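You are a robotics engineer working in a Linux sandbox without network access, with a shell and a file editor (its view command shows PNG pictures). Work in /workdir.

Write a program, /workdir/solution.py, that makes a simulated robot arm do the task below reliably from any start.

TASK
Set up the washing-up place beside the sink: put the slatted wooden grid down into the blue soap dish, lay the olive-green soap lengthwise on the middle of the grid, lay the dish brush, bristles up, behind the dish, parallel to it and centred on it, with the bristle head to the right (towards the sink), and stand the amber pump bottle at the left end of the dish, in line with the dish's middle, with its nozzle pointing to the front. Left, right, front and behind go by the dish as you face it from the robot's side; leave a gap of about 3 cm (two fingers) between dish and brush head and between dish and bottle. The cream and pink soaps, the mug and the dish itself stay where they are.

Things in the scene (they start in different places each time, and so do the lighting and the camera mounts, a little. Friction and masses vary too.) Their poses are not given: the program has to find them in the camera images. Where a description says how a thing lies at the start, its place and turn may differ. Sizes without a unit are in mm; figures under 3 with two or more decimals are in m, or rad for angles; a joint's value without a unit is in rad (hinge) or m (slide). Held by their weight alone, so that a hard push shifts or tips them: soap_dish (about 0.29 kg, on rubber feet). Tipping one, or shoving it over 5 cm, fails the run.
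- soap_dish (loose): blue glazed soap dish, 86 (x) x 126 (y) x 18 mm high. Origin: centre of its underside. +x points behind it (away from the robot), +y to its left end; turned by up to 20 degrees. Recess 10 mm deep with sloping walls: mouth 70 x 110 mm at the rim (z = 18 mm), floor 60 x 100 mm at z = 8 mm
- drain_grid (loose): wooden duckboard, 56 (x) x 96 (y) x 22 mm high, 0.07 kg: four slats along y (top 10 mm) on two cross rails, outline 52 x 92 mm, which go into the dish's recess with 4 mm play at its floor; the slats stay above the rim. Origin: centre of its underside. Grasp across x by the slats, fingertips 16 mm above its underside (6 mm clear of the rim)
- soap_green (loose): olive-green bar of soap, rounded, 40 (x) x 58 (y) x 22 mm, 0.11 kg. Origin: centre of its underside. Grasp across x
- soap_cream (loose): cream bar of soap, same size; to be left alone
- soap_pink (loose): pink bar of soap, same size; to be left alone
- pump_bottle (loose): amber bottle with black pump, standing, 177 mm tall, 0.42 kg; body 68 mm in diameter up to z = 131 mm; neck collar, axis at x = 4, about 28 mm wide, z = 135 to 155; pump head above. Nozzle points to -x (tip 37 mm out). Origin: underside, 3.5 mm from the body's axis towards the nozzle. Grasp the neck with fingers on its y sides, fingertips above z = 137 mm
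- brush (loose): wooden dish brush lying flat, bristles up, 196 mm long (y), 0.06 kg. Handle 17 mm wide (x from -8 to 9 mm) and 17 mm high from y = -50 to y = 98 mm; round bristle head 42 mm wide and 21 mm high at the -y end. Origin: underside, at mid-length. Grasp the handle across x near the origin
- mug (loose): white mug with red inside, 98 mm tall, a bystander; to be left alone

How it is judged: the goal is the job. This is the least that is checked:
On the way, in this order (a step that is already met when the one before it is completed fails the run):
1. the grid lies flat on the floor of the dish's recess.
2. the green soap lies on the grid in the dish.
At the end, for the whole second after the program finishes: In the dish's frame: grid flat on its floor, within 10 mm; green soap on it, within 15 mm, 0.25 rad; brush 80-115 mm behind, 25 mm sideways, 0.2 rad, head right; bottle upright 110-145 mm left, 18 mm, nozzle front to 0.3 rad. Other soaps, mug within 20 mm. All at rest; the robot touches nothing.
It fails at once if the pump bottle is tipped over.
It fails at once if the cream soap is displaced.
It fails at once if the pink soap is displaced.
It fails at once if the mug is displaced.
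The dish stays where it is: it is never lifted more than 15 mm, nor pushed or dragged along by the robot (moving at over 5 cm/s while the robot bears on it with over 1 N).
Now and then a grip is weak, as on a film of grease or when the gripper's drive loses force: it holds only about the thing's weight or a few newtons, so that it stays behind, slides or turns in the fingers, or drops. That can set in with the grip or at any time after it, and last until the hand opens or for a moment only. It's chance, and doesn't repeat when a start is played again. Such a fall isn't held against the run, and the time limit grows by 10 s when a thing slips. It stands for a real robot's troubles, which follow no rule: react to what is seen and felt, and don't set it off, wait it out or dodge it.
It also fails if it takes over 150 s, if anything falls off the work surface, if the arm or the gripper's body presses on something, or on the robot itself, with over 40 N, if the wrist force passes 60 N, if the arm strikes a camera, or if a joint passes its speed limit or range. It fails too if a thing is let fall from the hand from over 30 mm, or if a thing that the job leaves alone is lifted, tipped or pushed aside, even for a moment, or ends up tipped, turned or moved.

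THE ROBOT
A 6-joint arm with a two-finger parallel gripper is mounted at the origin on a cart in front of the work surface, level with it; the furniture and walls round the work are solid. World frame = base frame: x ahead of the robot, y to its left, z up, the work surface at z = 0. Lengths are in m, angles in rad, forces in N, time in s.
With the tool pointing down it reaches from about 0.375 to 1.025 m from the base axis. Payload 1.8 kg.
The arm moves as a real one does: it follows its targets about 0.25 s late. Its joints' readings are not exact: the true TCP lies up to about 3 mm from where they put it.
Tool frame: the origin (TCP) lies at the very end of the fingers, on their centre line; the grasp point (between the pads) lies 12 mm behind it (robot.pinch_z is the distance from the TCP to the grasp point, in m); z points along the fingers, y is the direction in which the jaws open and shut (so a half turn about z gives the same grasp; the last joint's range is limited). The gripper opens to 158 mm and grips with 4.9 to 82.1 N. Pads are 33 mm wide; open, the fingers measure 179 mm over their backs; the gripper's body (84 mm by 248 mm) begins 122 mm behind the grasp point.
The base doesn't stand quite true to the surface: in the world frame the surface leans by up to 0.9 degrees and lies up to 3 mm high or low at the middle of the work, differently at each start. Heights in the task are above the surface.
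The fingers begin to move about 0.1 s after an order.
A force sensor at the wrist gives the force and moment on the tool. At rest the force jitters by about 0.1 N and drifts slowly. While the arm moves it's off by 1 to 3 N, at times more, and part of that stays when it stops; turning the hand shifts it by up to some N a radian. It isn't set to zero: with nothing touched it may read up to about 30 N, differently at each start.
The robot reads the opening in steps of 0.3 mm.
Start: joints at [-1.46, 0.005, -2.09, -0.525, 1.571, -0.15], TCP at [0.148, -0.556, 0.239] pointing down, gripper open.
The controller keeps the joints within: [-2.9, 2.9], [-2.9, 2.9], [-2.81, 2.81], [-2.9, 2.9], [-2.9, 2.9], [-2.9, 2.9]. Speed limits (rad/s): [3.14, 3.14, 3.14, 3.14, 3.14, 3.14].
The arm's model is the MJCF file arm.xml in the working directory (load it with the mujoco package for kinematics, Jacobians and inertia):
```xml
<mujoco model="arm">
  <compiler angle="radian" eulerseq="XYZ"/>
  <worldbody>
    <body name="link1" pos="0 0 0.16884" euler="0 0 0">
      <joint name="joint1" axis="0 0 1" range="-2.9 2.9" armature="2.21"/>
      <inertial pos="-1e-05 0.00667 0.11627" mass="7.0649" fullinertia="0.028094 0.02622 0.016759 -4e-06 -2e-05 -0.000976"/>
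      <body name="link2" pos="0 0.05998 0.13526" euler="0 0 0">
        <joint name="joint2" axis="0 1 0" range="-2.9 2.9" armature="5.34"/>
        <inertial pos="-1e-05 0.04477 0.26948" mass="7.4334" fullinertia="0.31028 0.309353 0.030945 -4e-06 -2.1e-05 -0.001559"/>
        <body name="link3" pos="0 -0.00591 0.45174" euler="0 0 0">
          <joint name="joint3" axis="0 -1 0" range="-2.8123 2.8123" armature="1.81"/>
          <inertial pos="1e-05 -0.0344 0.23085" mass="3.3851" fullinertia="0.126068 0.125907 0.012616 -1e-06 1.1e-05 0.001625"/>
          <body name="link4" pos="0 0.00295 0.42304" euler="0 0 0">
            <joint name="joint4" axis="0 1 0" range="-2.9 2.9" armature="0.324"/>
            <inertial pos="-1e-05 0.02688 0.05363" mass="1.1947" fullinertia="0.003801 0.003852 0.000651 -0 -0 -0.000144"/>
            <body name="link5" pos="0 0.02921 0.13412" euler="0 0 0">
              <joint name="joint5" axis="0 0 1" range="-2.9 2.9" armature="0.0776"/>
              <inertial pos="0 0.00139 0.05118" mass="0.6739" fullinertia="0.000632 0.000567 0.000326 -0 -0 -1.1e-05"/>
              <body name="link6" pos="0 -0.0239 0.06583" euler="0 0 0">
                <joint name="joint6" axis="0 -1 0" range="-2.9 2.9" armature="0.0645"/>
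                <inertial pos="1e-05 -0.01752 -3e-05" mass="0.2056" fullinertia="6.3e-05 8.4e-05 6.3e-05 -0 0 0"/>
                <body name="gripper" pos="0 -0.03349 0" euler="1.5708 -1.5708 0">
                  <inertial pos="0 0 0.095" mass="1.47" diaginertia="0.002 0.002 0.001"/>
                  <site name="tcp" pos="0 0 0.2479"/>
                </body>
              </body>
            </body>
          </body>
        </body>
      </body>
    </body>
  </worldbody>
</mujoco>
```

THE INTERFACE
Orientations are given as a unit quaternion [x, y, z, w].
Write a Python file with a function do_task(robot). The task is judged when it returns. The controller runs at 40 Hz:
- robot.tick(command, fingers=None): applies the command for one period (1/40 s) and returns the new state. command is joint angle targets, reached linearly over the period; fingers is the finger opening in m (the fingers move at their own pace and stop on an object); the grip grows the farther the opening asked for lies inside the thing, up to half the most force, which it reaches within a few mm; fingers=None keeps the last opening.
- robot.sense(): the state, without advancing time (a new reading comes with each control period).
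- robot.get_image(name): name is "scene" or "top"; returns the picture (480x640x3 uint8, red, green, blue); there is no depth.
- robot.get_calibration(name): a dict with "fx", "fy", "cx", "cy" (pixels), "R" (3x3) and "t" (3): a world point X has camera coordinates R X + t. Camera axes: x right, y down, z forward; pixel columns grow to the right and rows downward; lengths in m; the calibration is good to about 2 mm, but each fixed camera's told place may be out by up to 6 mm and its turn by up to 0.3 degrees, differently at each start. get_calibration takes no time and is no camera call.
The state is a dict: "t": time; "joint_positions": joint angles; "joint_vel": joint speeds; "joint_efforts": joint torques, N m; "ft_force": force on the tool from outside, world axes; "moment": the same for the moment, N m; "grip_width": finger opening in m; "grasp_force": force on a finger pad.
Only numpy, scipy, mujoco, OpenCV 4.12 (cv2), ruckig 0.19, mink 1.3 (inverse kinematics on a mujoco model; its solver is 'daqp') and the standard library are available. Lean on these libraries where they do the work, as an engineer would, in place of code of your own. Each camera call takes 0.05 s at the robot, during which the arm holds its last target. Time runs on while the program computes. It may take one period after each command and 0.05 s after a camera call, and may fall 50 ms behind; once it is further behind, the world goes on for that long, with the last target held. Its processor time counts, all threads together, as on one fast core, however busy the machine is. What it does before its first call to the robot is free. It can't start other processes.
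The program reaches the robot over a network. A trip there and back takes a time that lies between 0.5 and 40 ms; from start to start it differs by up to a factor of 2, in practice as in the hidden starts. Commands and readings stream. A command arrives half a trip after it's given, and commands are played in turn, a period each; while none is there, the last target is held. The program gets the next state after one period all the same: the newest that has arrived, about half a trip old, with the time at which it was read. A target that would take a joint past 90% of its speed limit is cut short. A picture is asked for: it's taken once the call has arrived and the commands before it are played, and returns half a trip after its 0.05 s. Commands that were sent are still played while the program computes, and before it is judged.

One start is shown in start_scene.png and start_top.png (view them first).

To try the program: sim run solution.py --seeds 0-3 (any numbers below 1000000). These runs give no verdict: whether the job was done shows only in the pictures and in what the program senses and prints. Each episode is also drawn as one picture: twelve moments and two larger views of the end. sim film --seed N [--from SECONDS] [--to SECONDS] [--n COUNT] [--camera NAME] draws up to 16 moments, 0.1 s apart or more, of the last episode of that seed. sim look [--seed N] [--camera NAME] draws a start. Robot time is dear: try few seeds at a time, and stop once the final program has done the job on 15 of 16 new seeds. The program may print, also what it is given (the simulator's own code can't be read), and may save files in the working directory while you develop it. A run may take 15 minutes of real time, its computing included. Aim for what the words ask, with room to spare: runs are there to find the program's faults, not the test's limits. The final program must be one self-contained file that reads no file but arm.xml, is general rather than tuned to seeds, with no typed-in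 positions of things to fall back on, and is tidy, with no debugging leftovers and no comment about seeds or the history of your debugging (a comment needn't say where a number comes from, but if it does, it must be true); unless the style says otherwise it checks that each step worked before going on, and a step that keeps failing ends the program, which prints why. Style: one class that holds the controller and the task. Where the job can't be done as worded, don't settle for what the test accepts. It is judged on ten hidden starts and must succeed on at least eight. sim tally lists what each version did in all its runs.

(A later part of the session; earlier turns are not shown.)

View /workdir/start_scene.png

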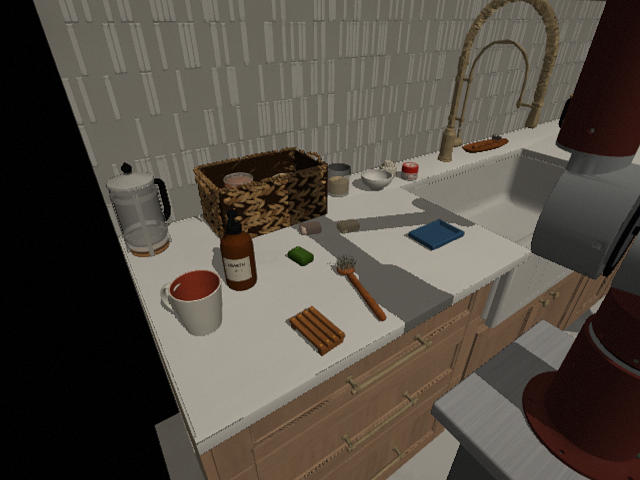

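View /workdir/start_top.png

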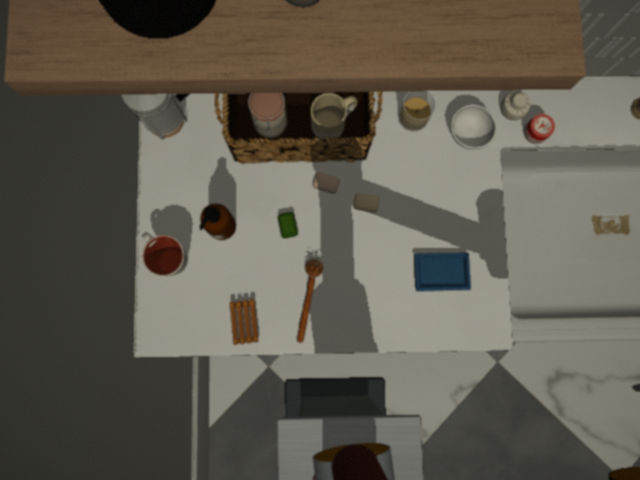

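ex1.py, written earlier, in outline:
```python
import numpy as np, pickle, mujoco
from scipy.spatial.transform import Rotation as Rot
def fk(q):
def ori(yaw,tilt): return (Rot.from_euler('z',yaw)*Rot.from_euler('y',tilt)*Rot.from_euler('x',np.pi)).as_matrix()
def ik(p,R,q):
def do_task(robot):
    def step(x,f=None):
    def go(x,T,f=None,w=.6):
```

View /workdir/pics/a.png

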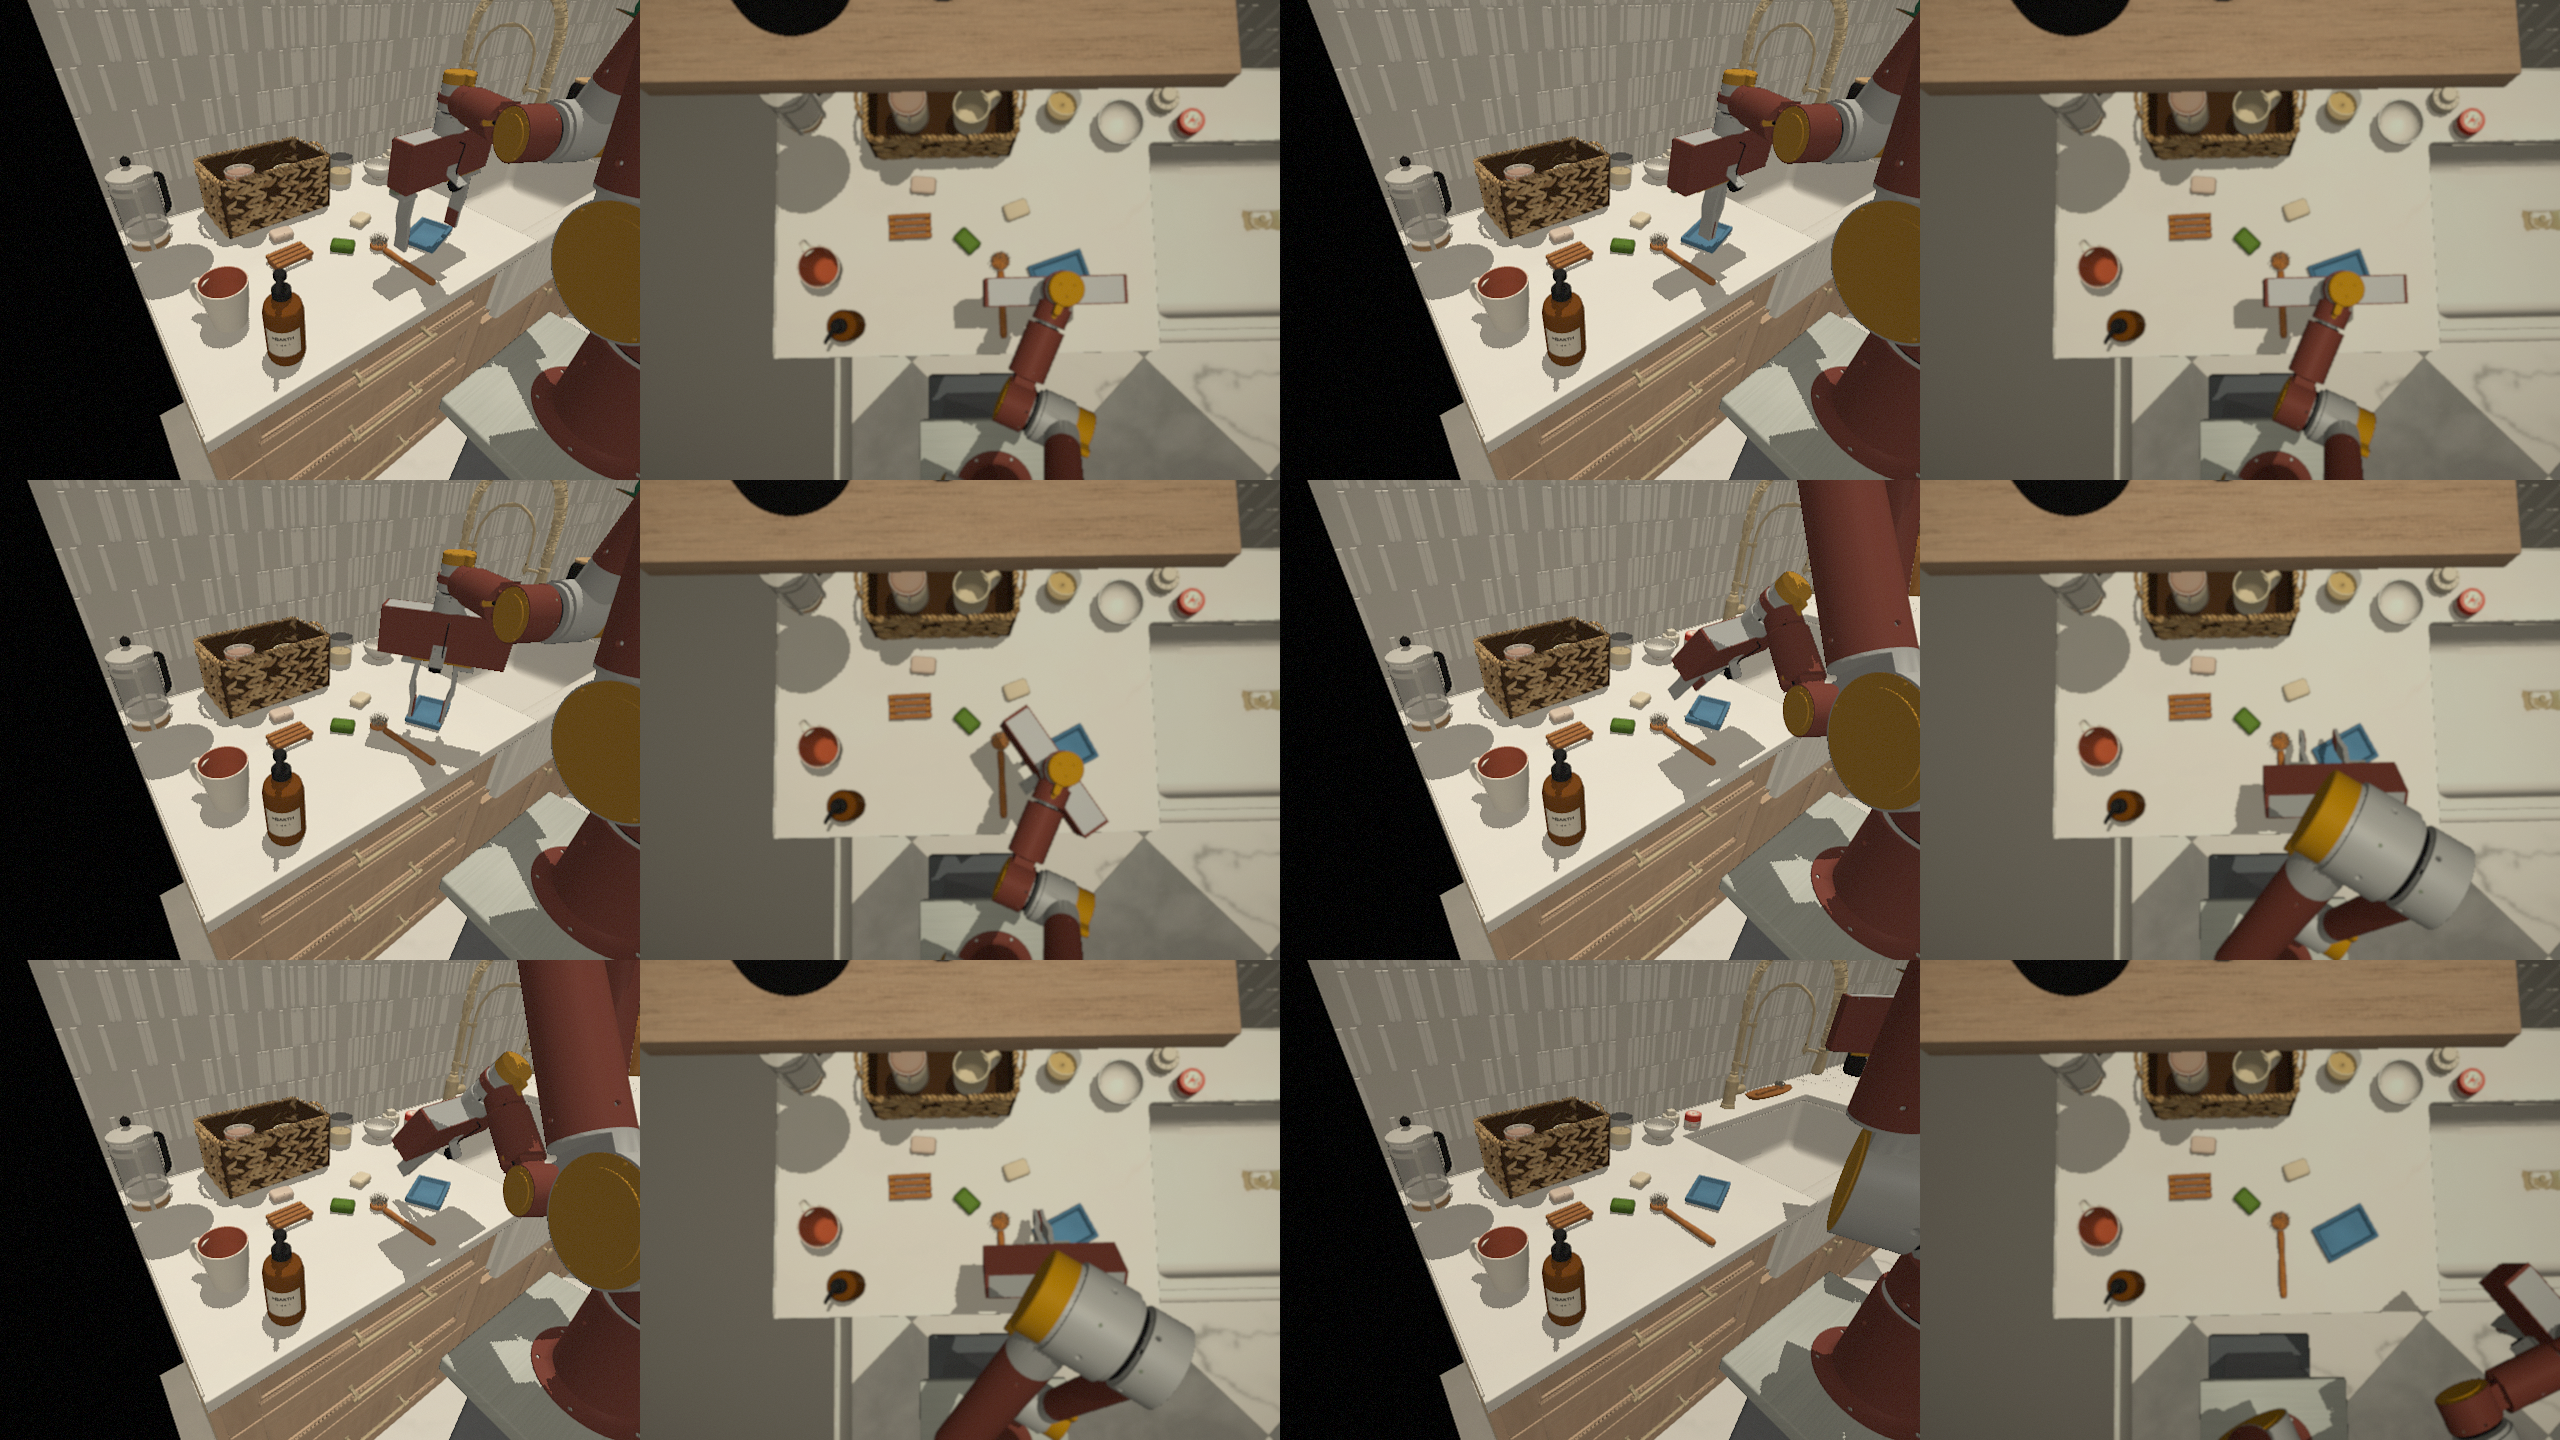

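```bash
cd /workdir; cat > v2.py <<'E'
import pickle,numpy as np,cv2
log,pics,S,T=pickle.load(open('data/ex1.pkl','rb'))
up=lambda im,k=4:cv2.resize(im,None,fx=k,fy=k,interpolation=cv2.INTER_CUBIC)
a=np.hstack([up(pics[i][1][60:270,370:520]) for i in(1,3,4)])
b=np.hstack([up(pics[i][2][215:365,350:500]) for i in(1,4,6)])
cv2.imwrite('pics/a.png',((np.vstack([a,b])/255.)**.7*255).astype('u1')[...,::-1])
t=[pickle.load(open(f'data/s{i}.pkl','rb'))['scene'][0][:110] for i in range(24)]
cv2.imwrite('pics/b.png',np.vstack([np.hstack(t[j*3:j*3+3]) for j in range(8)])[...,::-1])
E
python v2.py
```

View /workdir/pics/a.png

View /workdir/pics/b.png

View /workdir/pics/film_25_1.png

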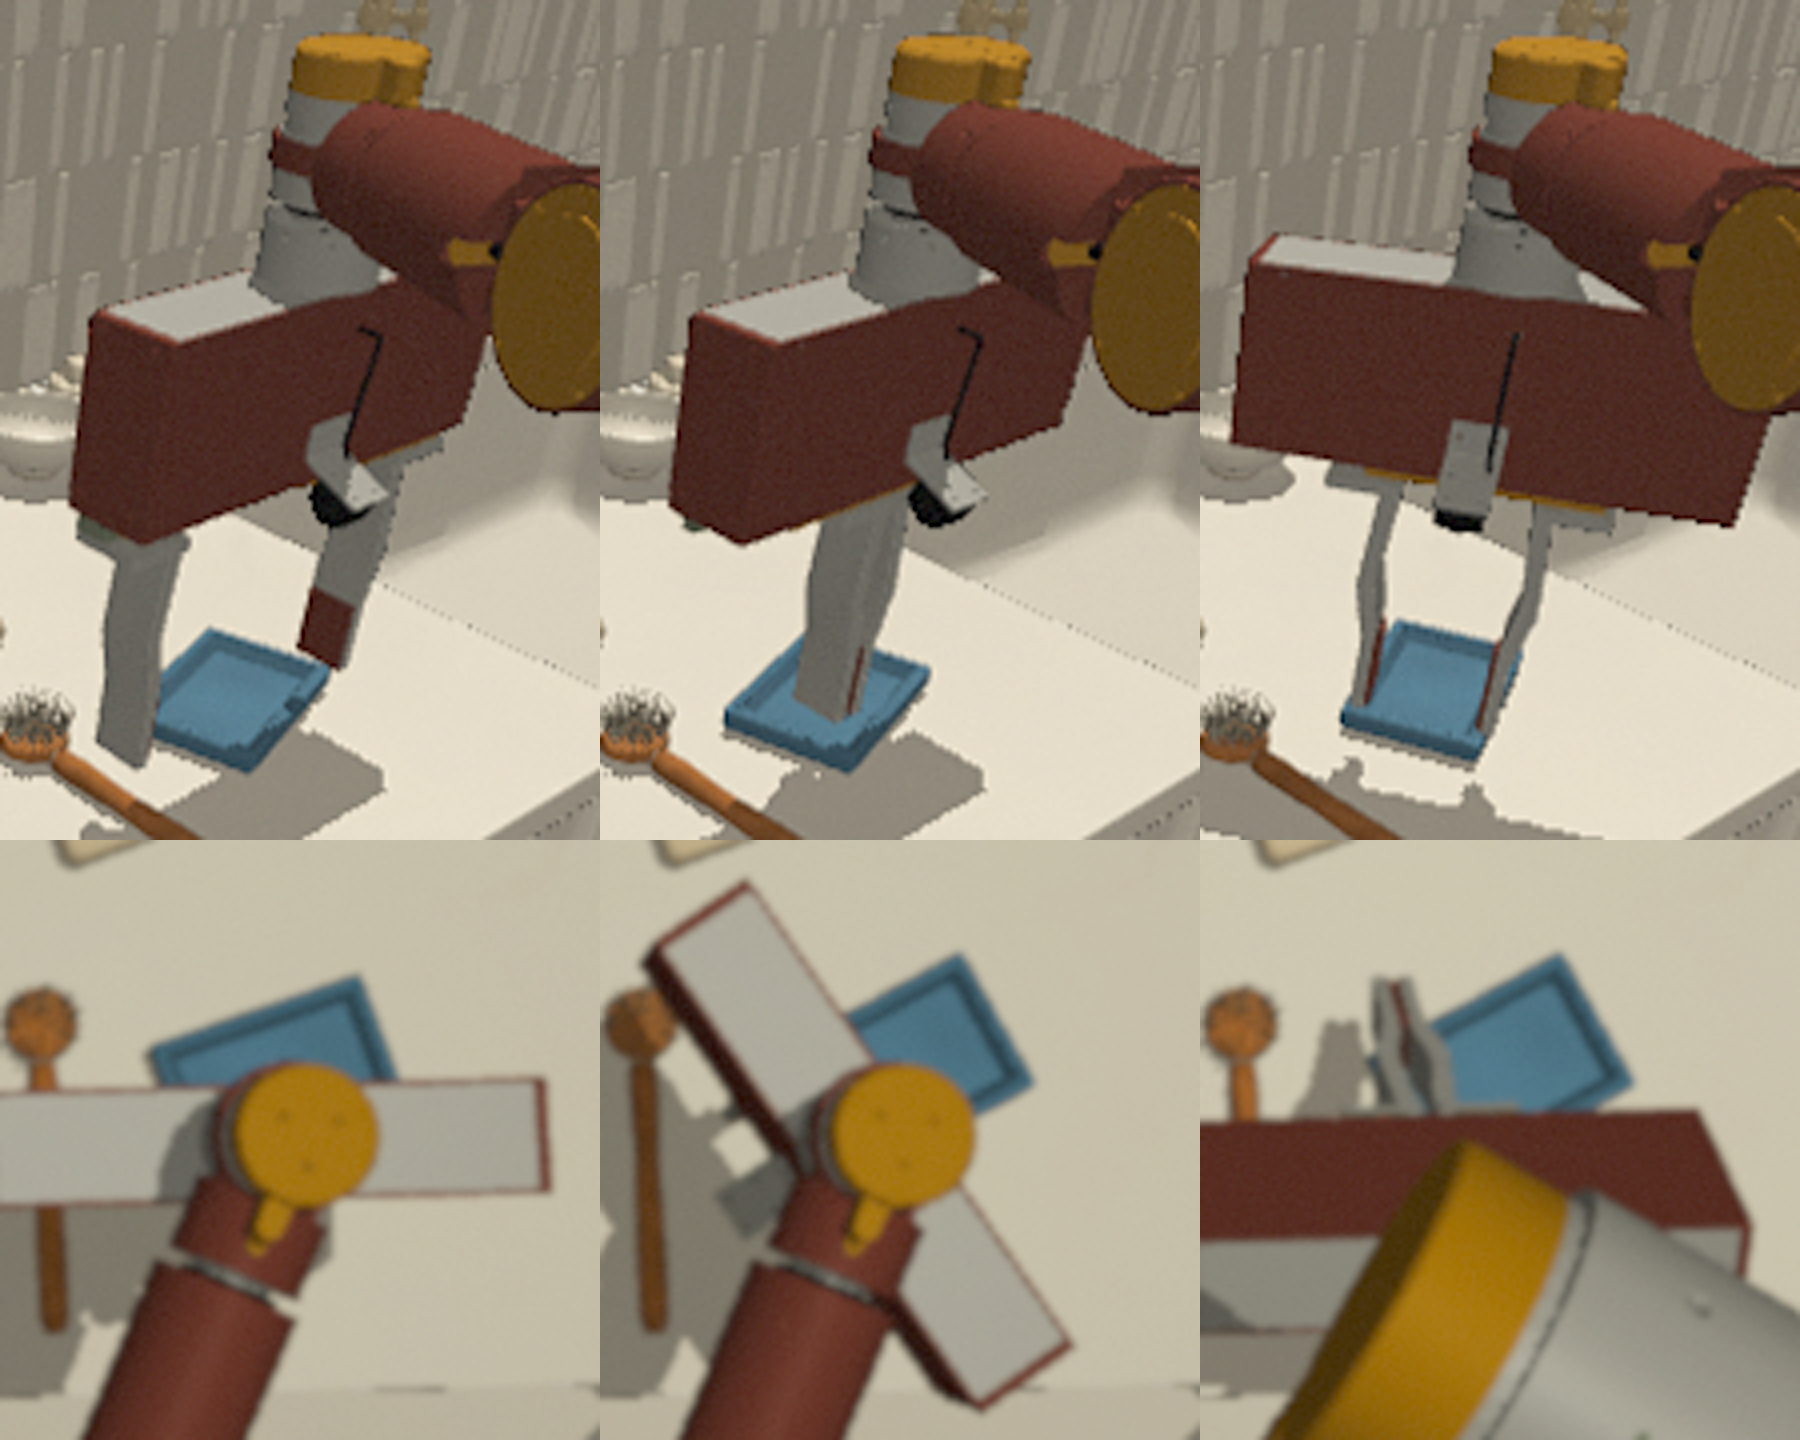

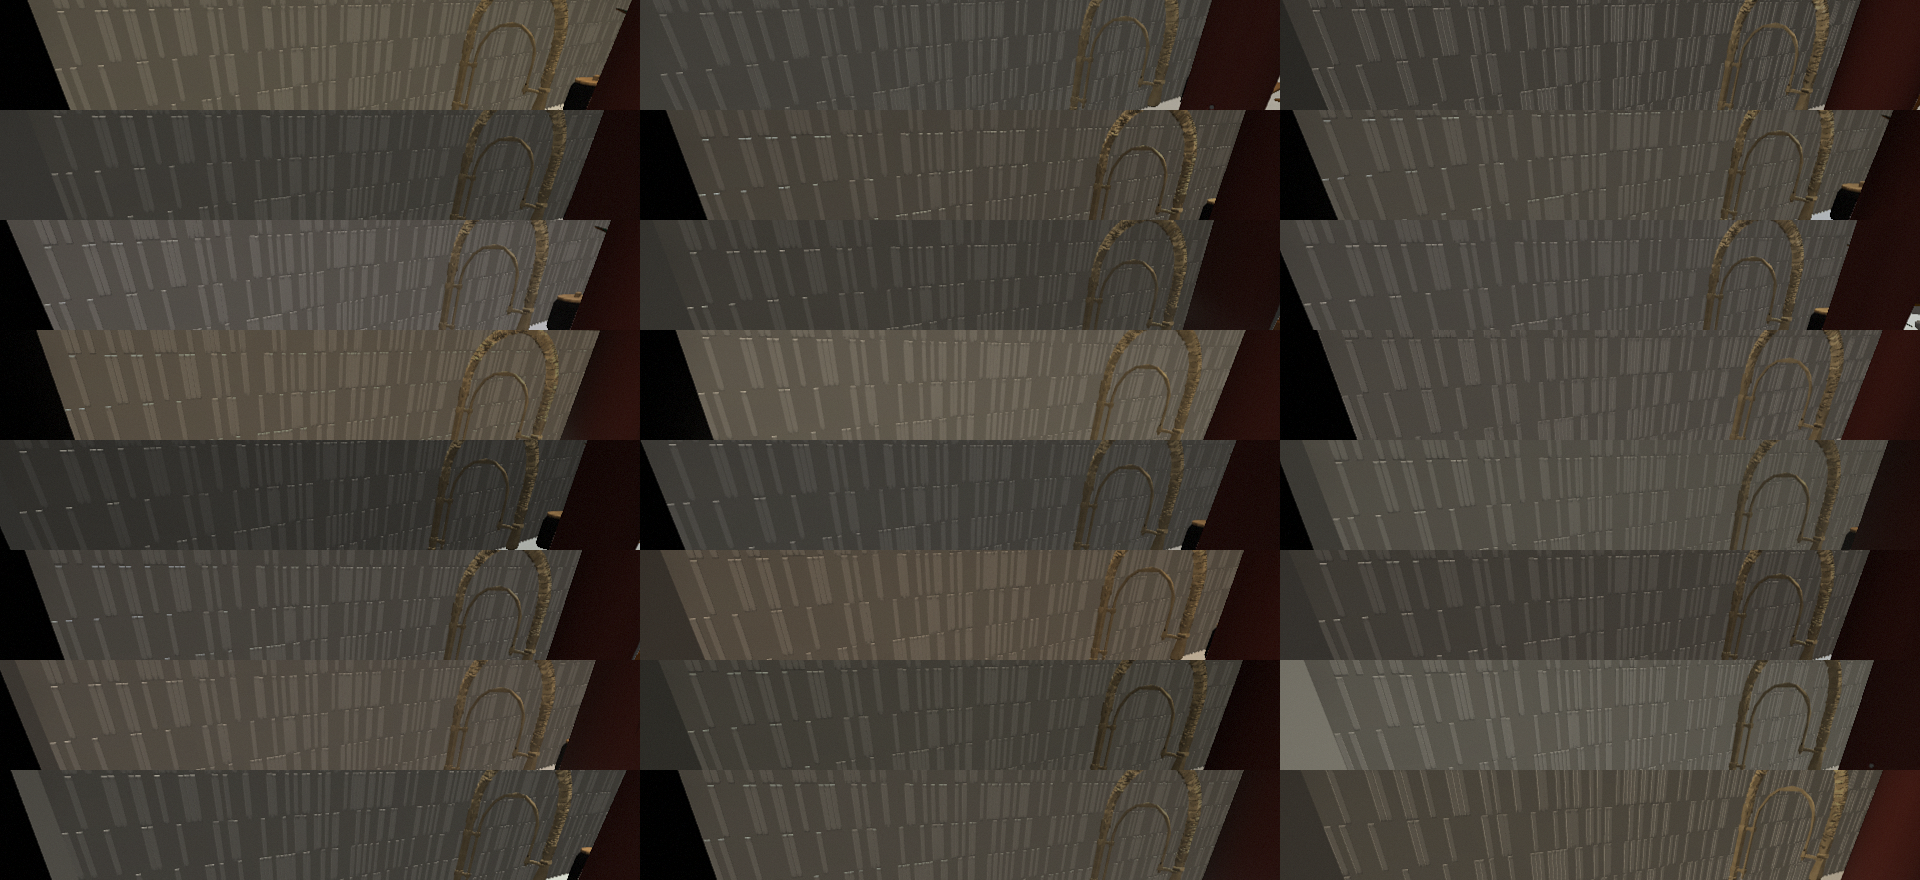

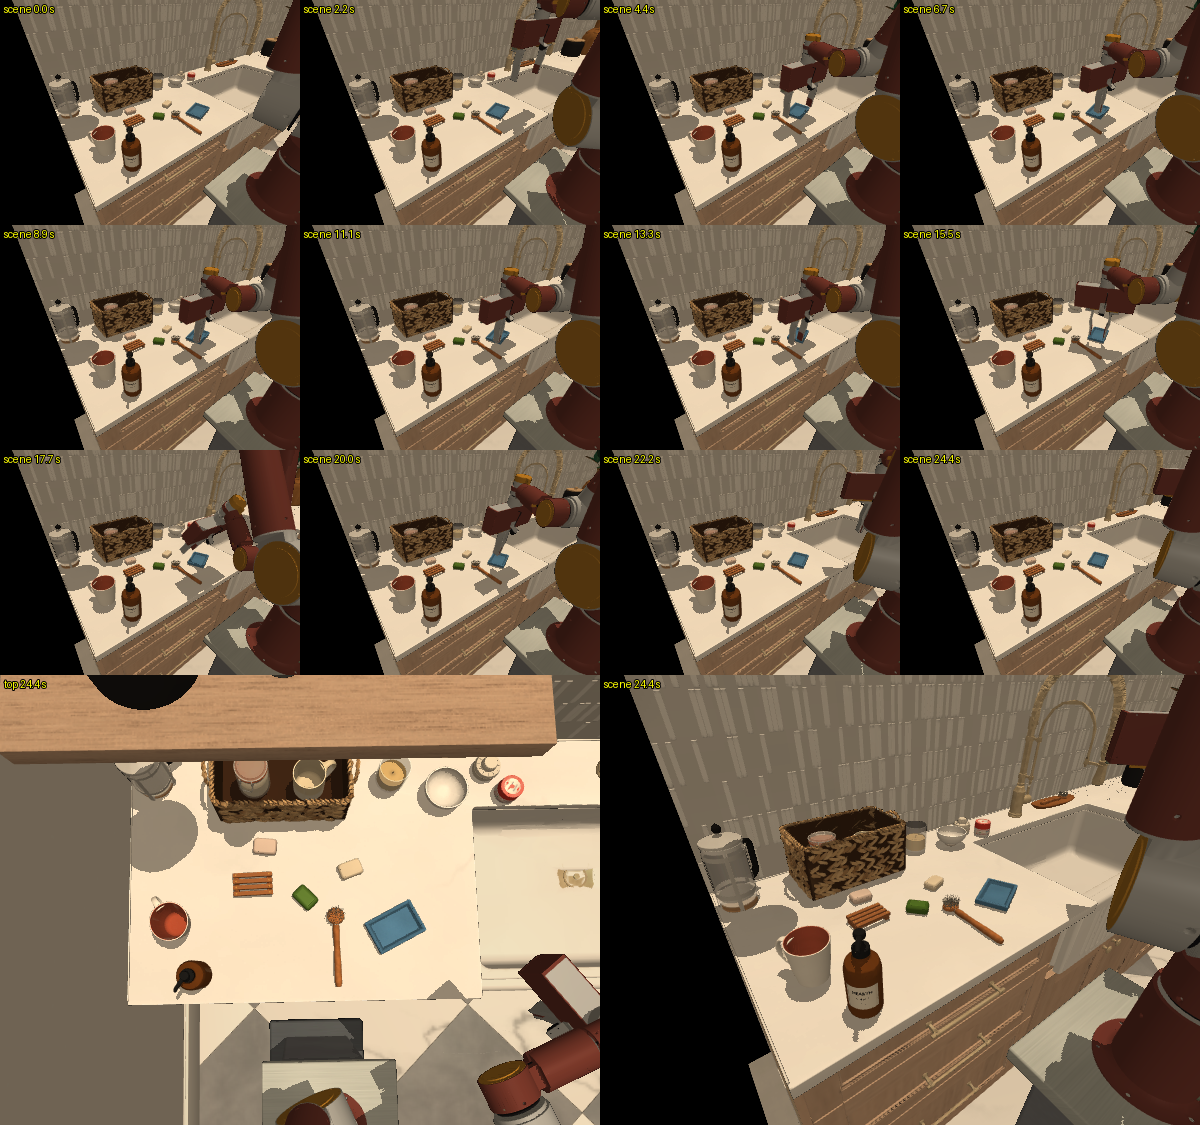

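```bash
cd /workdir; cat > v3.py <<'E'
import pickle,numpy as np,cv2
from scipy.optimize import least_squares
from ex1 import ori
np.set_printoptions(precision=4,suppress=True)
log,pics,S,T=pickle.load(open('data/ex1.pkl','rb'))
def proj(c,P):
    p=c['R']@P+c['t'];return np.array([p[0]/p[2]*c['fx']+c['cx'],p[1]/p[2]*c['fy']+c['cy']])
def ray(c,u,v):
    o=-c['R'].T@c['t'];d=c['R'].T@np.array([(u-c['cx'])/c['fx'],(v-c['cy'])/c['fy'],1]);return o,d
def on(c,u,v,ax=2,val=0):
    o,d=ray(c,u,v);return np.round(o+d*(val-o[ax])/d[ax],3)
def sc(k,u,v): return ((1,3,4)[k],S,np.array([(u-600*k+.5)/4-.5+370,(v+.5)/4-.5+60]))
def tp(k,u,v): return ((1,4,6)[k],T,np.array([(u-600*k+.5)/4-.5+350,(v-840+.5)/4-.5+215]))
def solve(n,obs,**fix):
    def r(p):
        o=[]
        for i,c,uv in obs:
            x=pics[i][0][0];o+=list(proj(c,x[:3]+ori(*x[3:])@p)-uv)
        for a,v in fix.items(): o.append((p['xyz'.index(a)]-v)*1e4)
        return o
    s=least_squares(r,[0,0,-.1]);print(n,s.x,s.fun.round(1))
solve('cap',[sc(0,352,48),tp(0,306,1134)])
solve('tip',[sc(1,822,710),tp(2,1393,980)])
solve('lens bottom',[sc(1,940,526),sc(2,1458,531)],y=0)
solve('bracket tip',[sc(1,980,502),sc(2,1462,513),tp(1,733,1213)])
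solve('body bottom corner',[sc(1,745,545),sc(2,1232,440)])
solve('body top corner',[sc(1,778,346),sc(2,1250,265)])
solve('carriage L',[sc(2,1328,487)],x=-.016)
solve('carriage R',[sc(2,1612,532)],x=-.016)
for n,u,v in(('knee',1356,585),('padtop',1382,620),('tip',1352,703),('kneeR',1540,612),('tipR',1490,732)): solve(n,[sc(2,u,v)],x=-.016)
for i in range(24):
    e=pickle.load(open(f'data/s{i}.pkl','rb'));c=e['scene_cal'];t=e['top_cal']
    print(i,on(c,150,0,0,.69),on(c,400,0,0,.69),on(c,150,0,0,.93))
e=pickle.load(open(f'data/s0.pkl','rb'));t=e['top_cal']
for y in(.48,.5,.52):print(on(t,11,95,1,y))
E
python v3.py
```

```text
cap [-0.0023 -0.009  -0.3452] [ 1.4  0.2 -0.8 -1.1]
tip [ 0.0034 -0.0053  0.0071] [-0.8  0.3  0.6  0.5]
lens bottom [-0.0422 -0.     -0.1294] [ 0.1  0.3  1.1 -0.  -0.1]
bracket tip [-0.0634 -0.0014 -0.1503] [ 0.9  0.9 -0.3 -0.7  0.7 -0.4]
body bottom corner [-0.0258 -0.1246 -0.1498] [ 0.  0.  0. -0.]
body top corner [-0.0266 -0.1236 -0.2435] [ 0.   0.6  0.2 -0.6]
carriage L [-0.016 -0.073 -0.128] [0. 0. 0.]
carriage R [-0.016   0.069  -0.1301] [0. 0. 0.]
knee [-0.016  -0.0505 -0.0734] [0. 0. 0.]
padtop [-0.016  -0.0337 -0.0551] [0. 0. 0.]
tip [-0.016  -0.0422  0.0026] [0. 0. 0.]
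kneeR [-0.016   0.0452 -0.0783] [-0. -0.  0.]
tipR [-0.016   0.0348  0.0018] [0. 0. 0.]
0 [0.69  0.326 0.497] [ 0.69  -0.204  0.492] [0.93  0.271 0.492]
1 [0.69  0.261 0.505] [ 0.69  -0.322  0.484] [0.93  0.194 0.503]
2 [0.69  0.284 0.5  ] [ 0.69  -0.279  0.489] [0.93  0.225 0.496]
3 [0.69  0.32  0.501] [ 0.69  -0.222  0.503] [0.93  0.268 0.499]
4 [0.69  0.32  0.527] [ 0.69  -0.226  0.524] [0.93  0.264 0.533]
5 [0.69  0.313 0.507] [ 0.69  -0.238  0.502] [0.93  0.252 0.497]
6 [0.69  0.308 0.528] [ 0.69  -0.247  0.515] [0.93  0.243 0.525]
7 [0.69  0.29  0.532] [ 0.69  -0.279  0.531] [0.93  0.232 0.541]
8 [0.69  0.283 0.519] [ 0.69  -0.318  0.529] [0.93  0.21  0.524]
9 [0.69  0.332 0.529] [ 0.69  -0.214  0.542] [0.93  0.281 0.531]
10 [0.69  0.328 0.504] [ 0.69  -0.218  0.514] [0.93  0.276 0.502]
11 [0.69  0.335 0.501] [ 0.69  -0.216  0.507] [0.93  0.283 0.497]
12 [0.69  0.281 0.504] [ 0.69  -0.3    0.501] [0.93  0.211 0.502]
13 [0.69  0.291 0.497] [ 0.69  -0.278  0.499] [0.93  0.226 0.492]
14 [0.69  0.321 0.516] [ 0.69  -0.225  0.521] [0.93  0.266 0.523]
15 [0.69  0.302 0.508] [ 0.69  -0.264  0.512] [0.93  0.245 0.511]
16 [0.69  0.311 0.504] [ 0.69  -0.226  0.488] [0.93  0.258 0.502]
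17 [0.69  0.297 0.505] [ 0.69  -0.254  0.502] [0.93  0.241 0.5  ]
18 [0.69  0.301 0.525] [ 0.69  -0.258  0.514] [0.93  0.241 0.527]
19 [0.69  0.306 0.508] [ 0.69  -0.231  0.501] [0.93  0.255 0.505]
20 [0.69  0.312 0.511] [ 0.69  -0.245  0.51 ] [0.93  0.258 0.517]
21 [0.69  0.335 0.509] [ 0.69  -0.196  0.507] [0.93  0.286 0.496]
22 [0.69  0.334 0.503] [ 0.69  -0.217  0.511] [0.93  0.283 0.5  ]
23 [0.69  0.309 0.488] [ 0.69  -0.235  0.488] [0.93  0.258 0.483]
[0.677 0.48  0.567]
[0.691 0.5   0.528]
[0.705 0.52  0.49 ]
```

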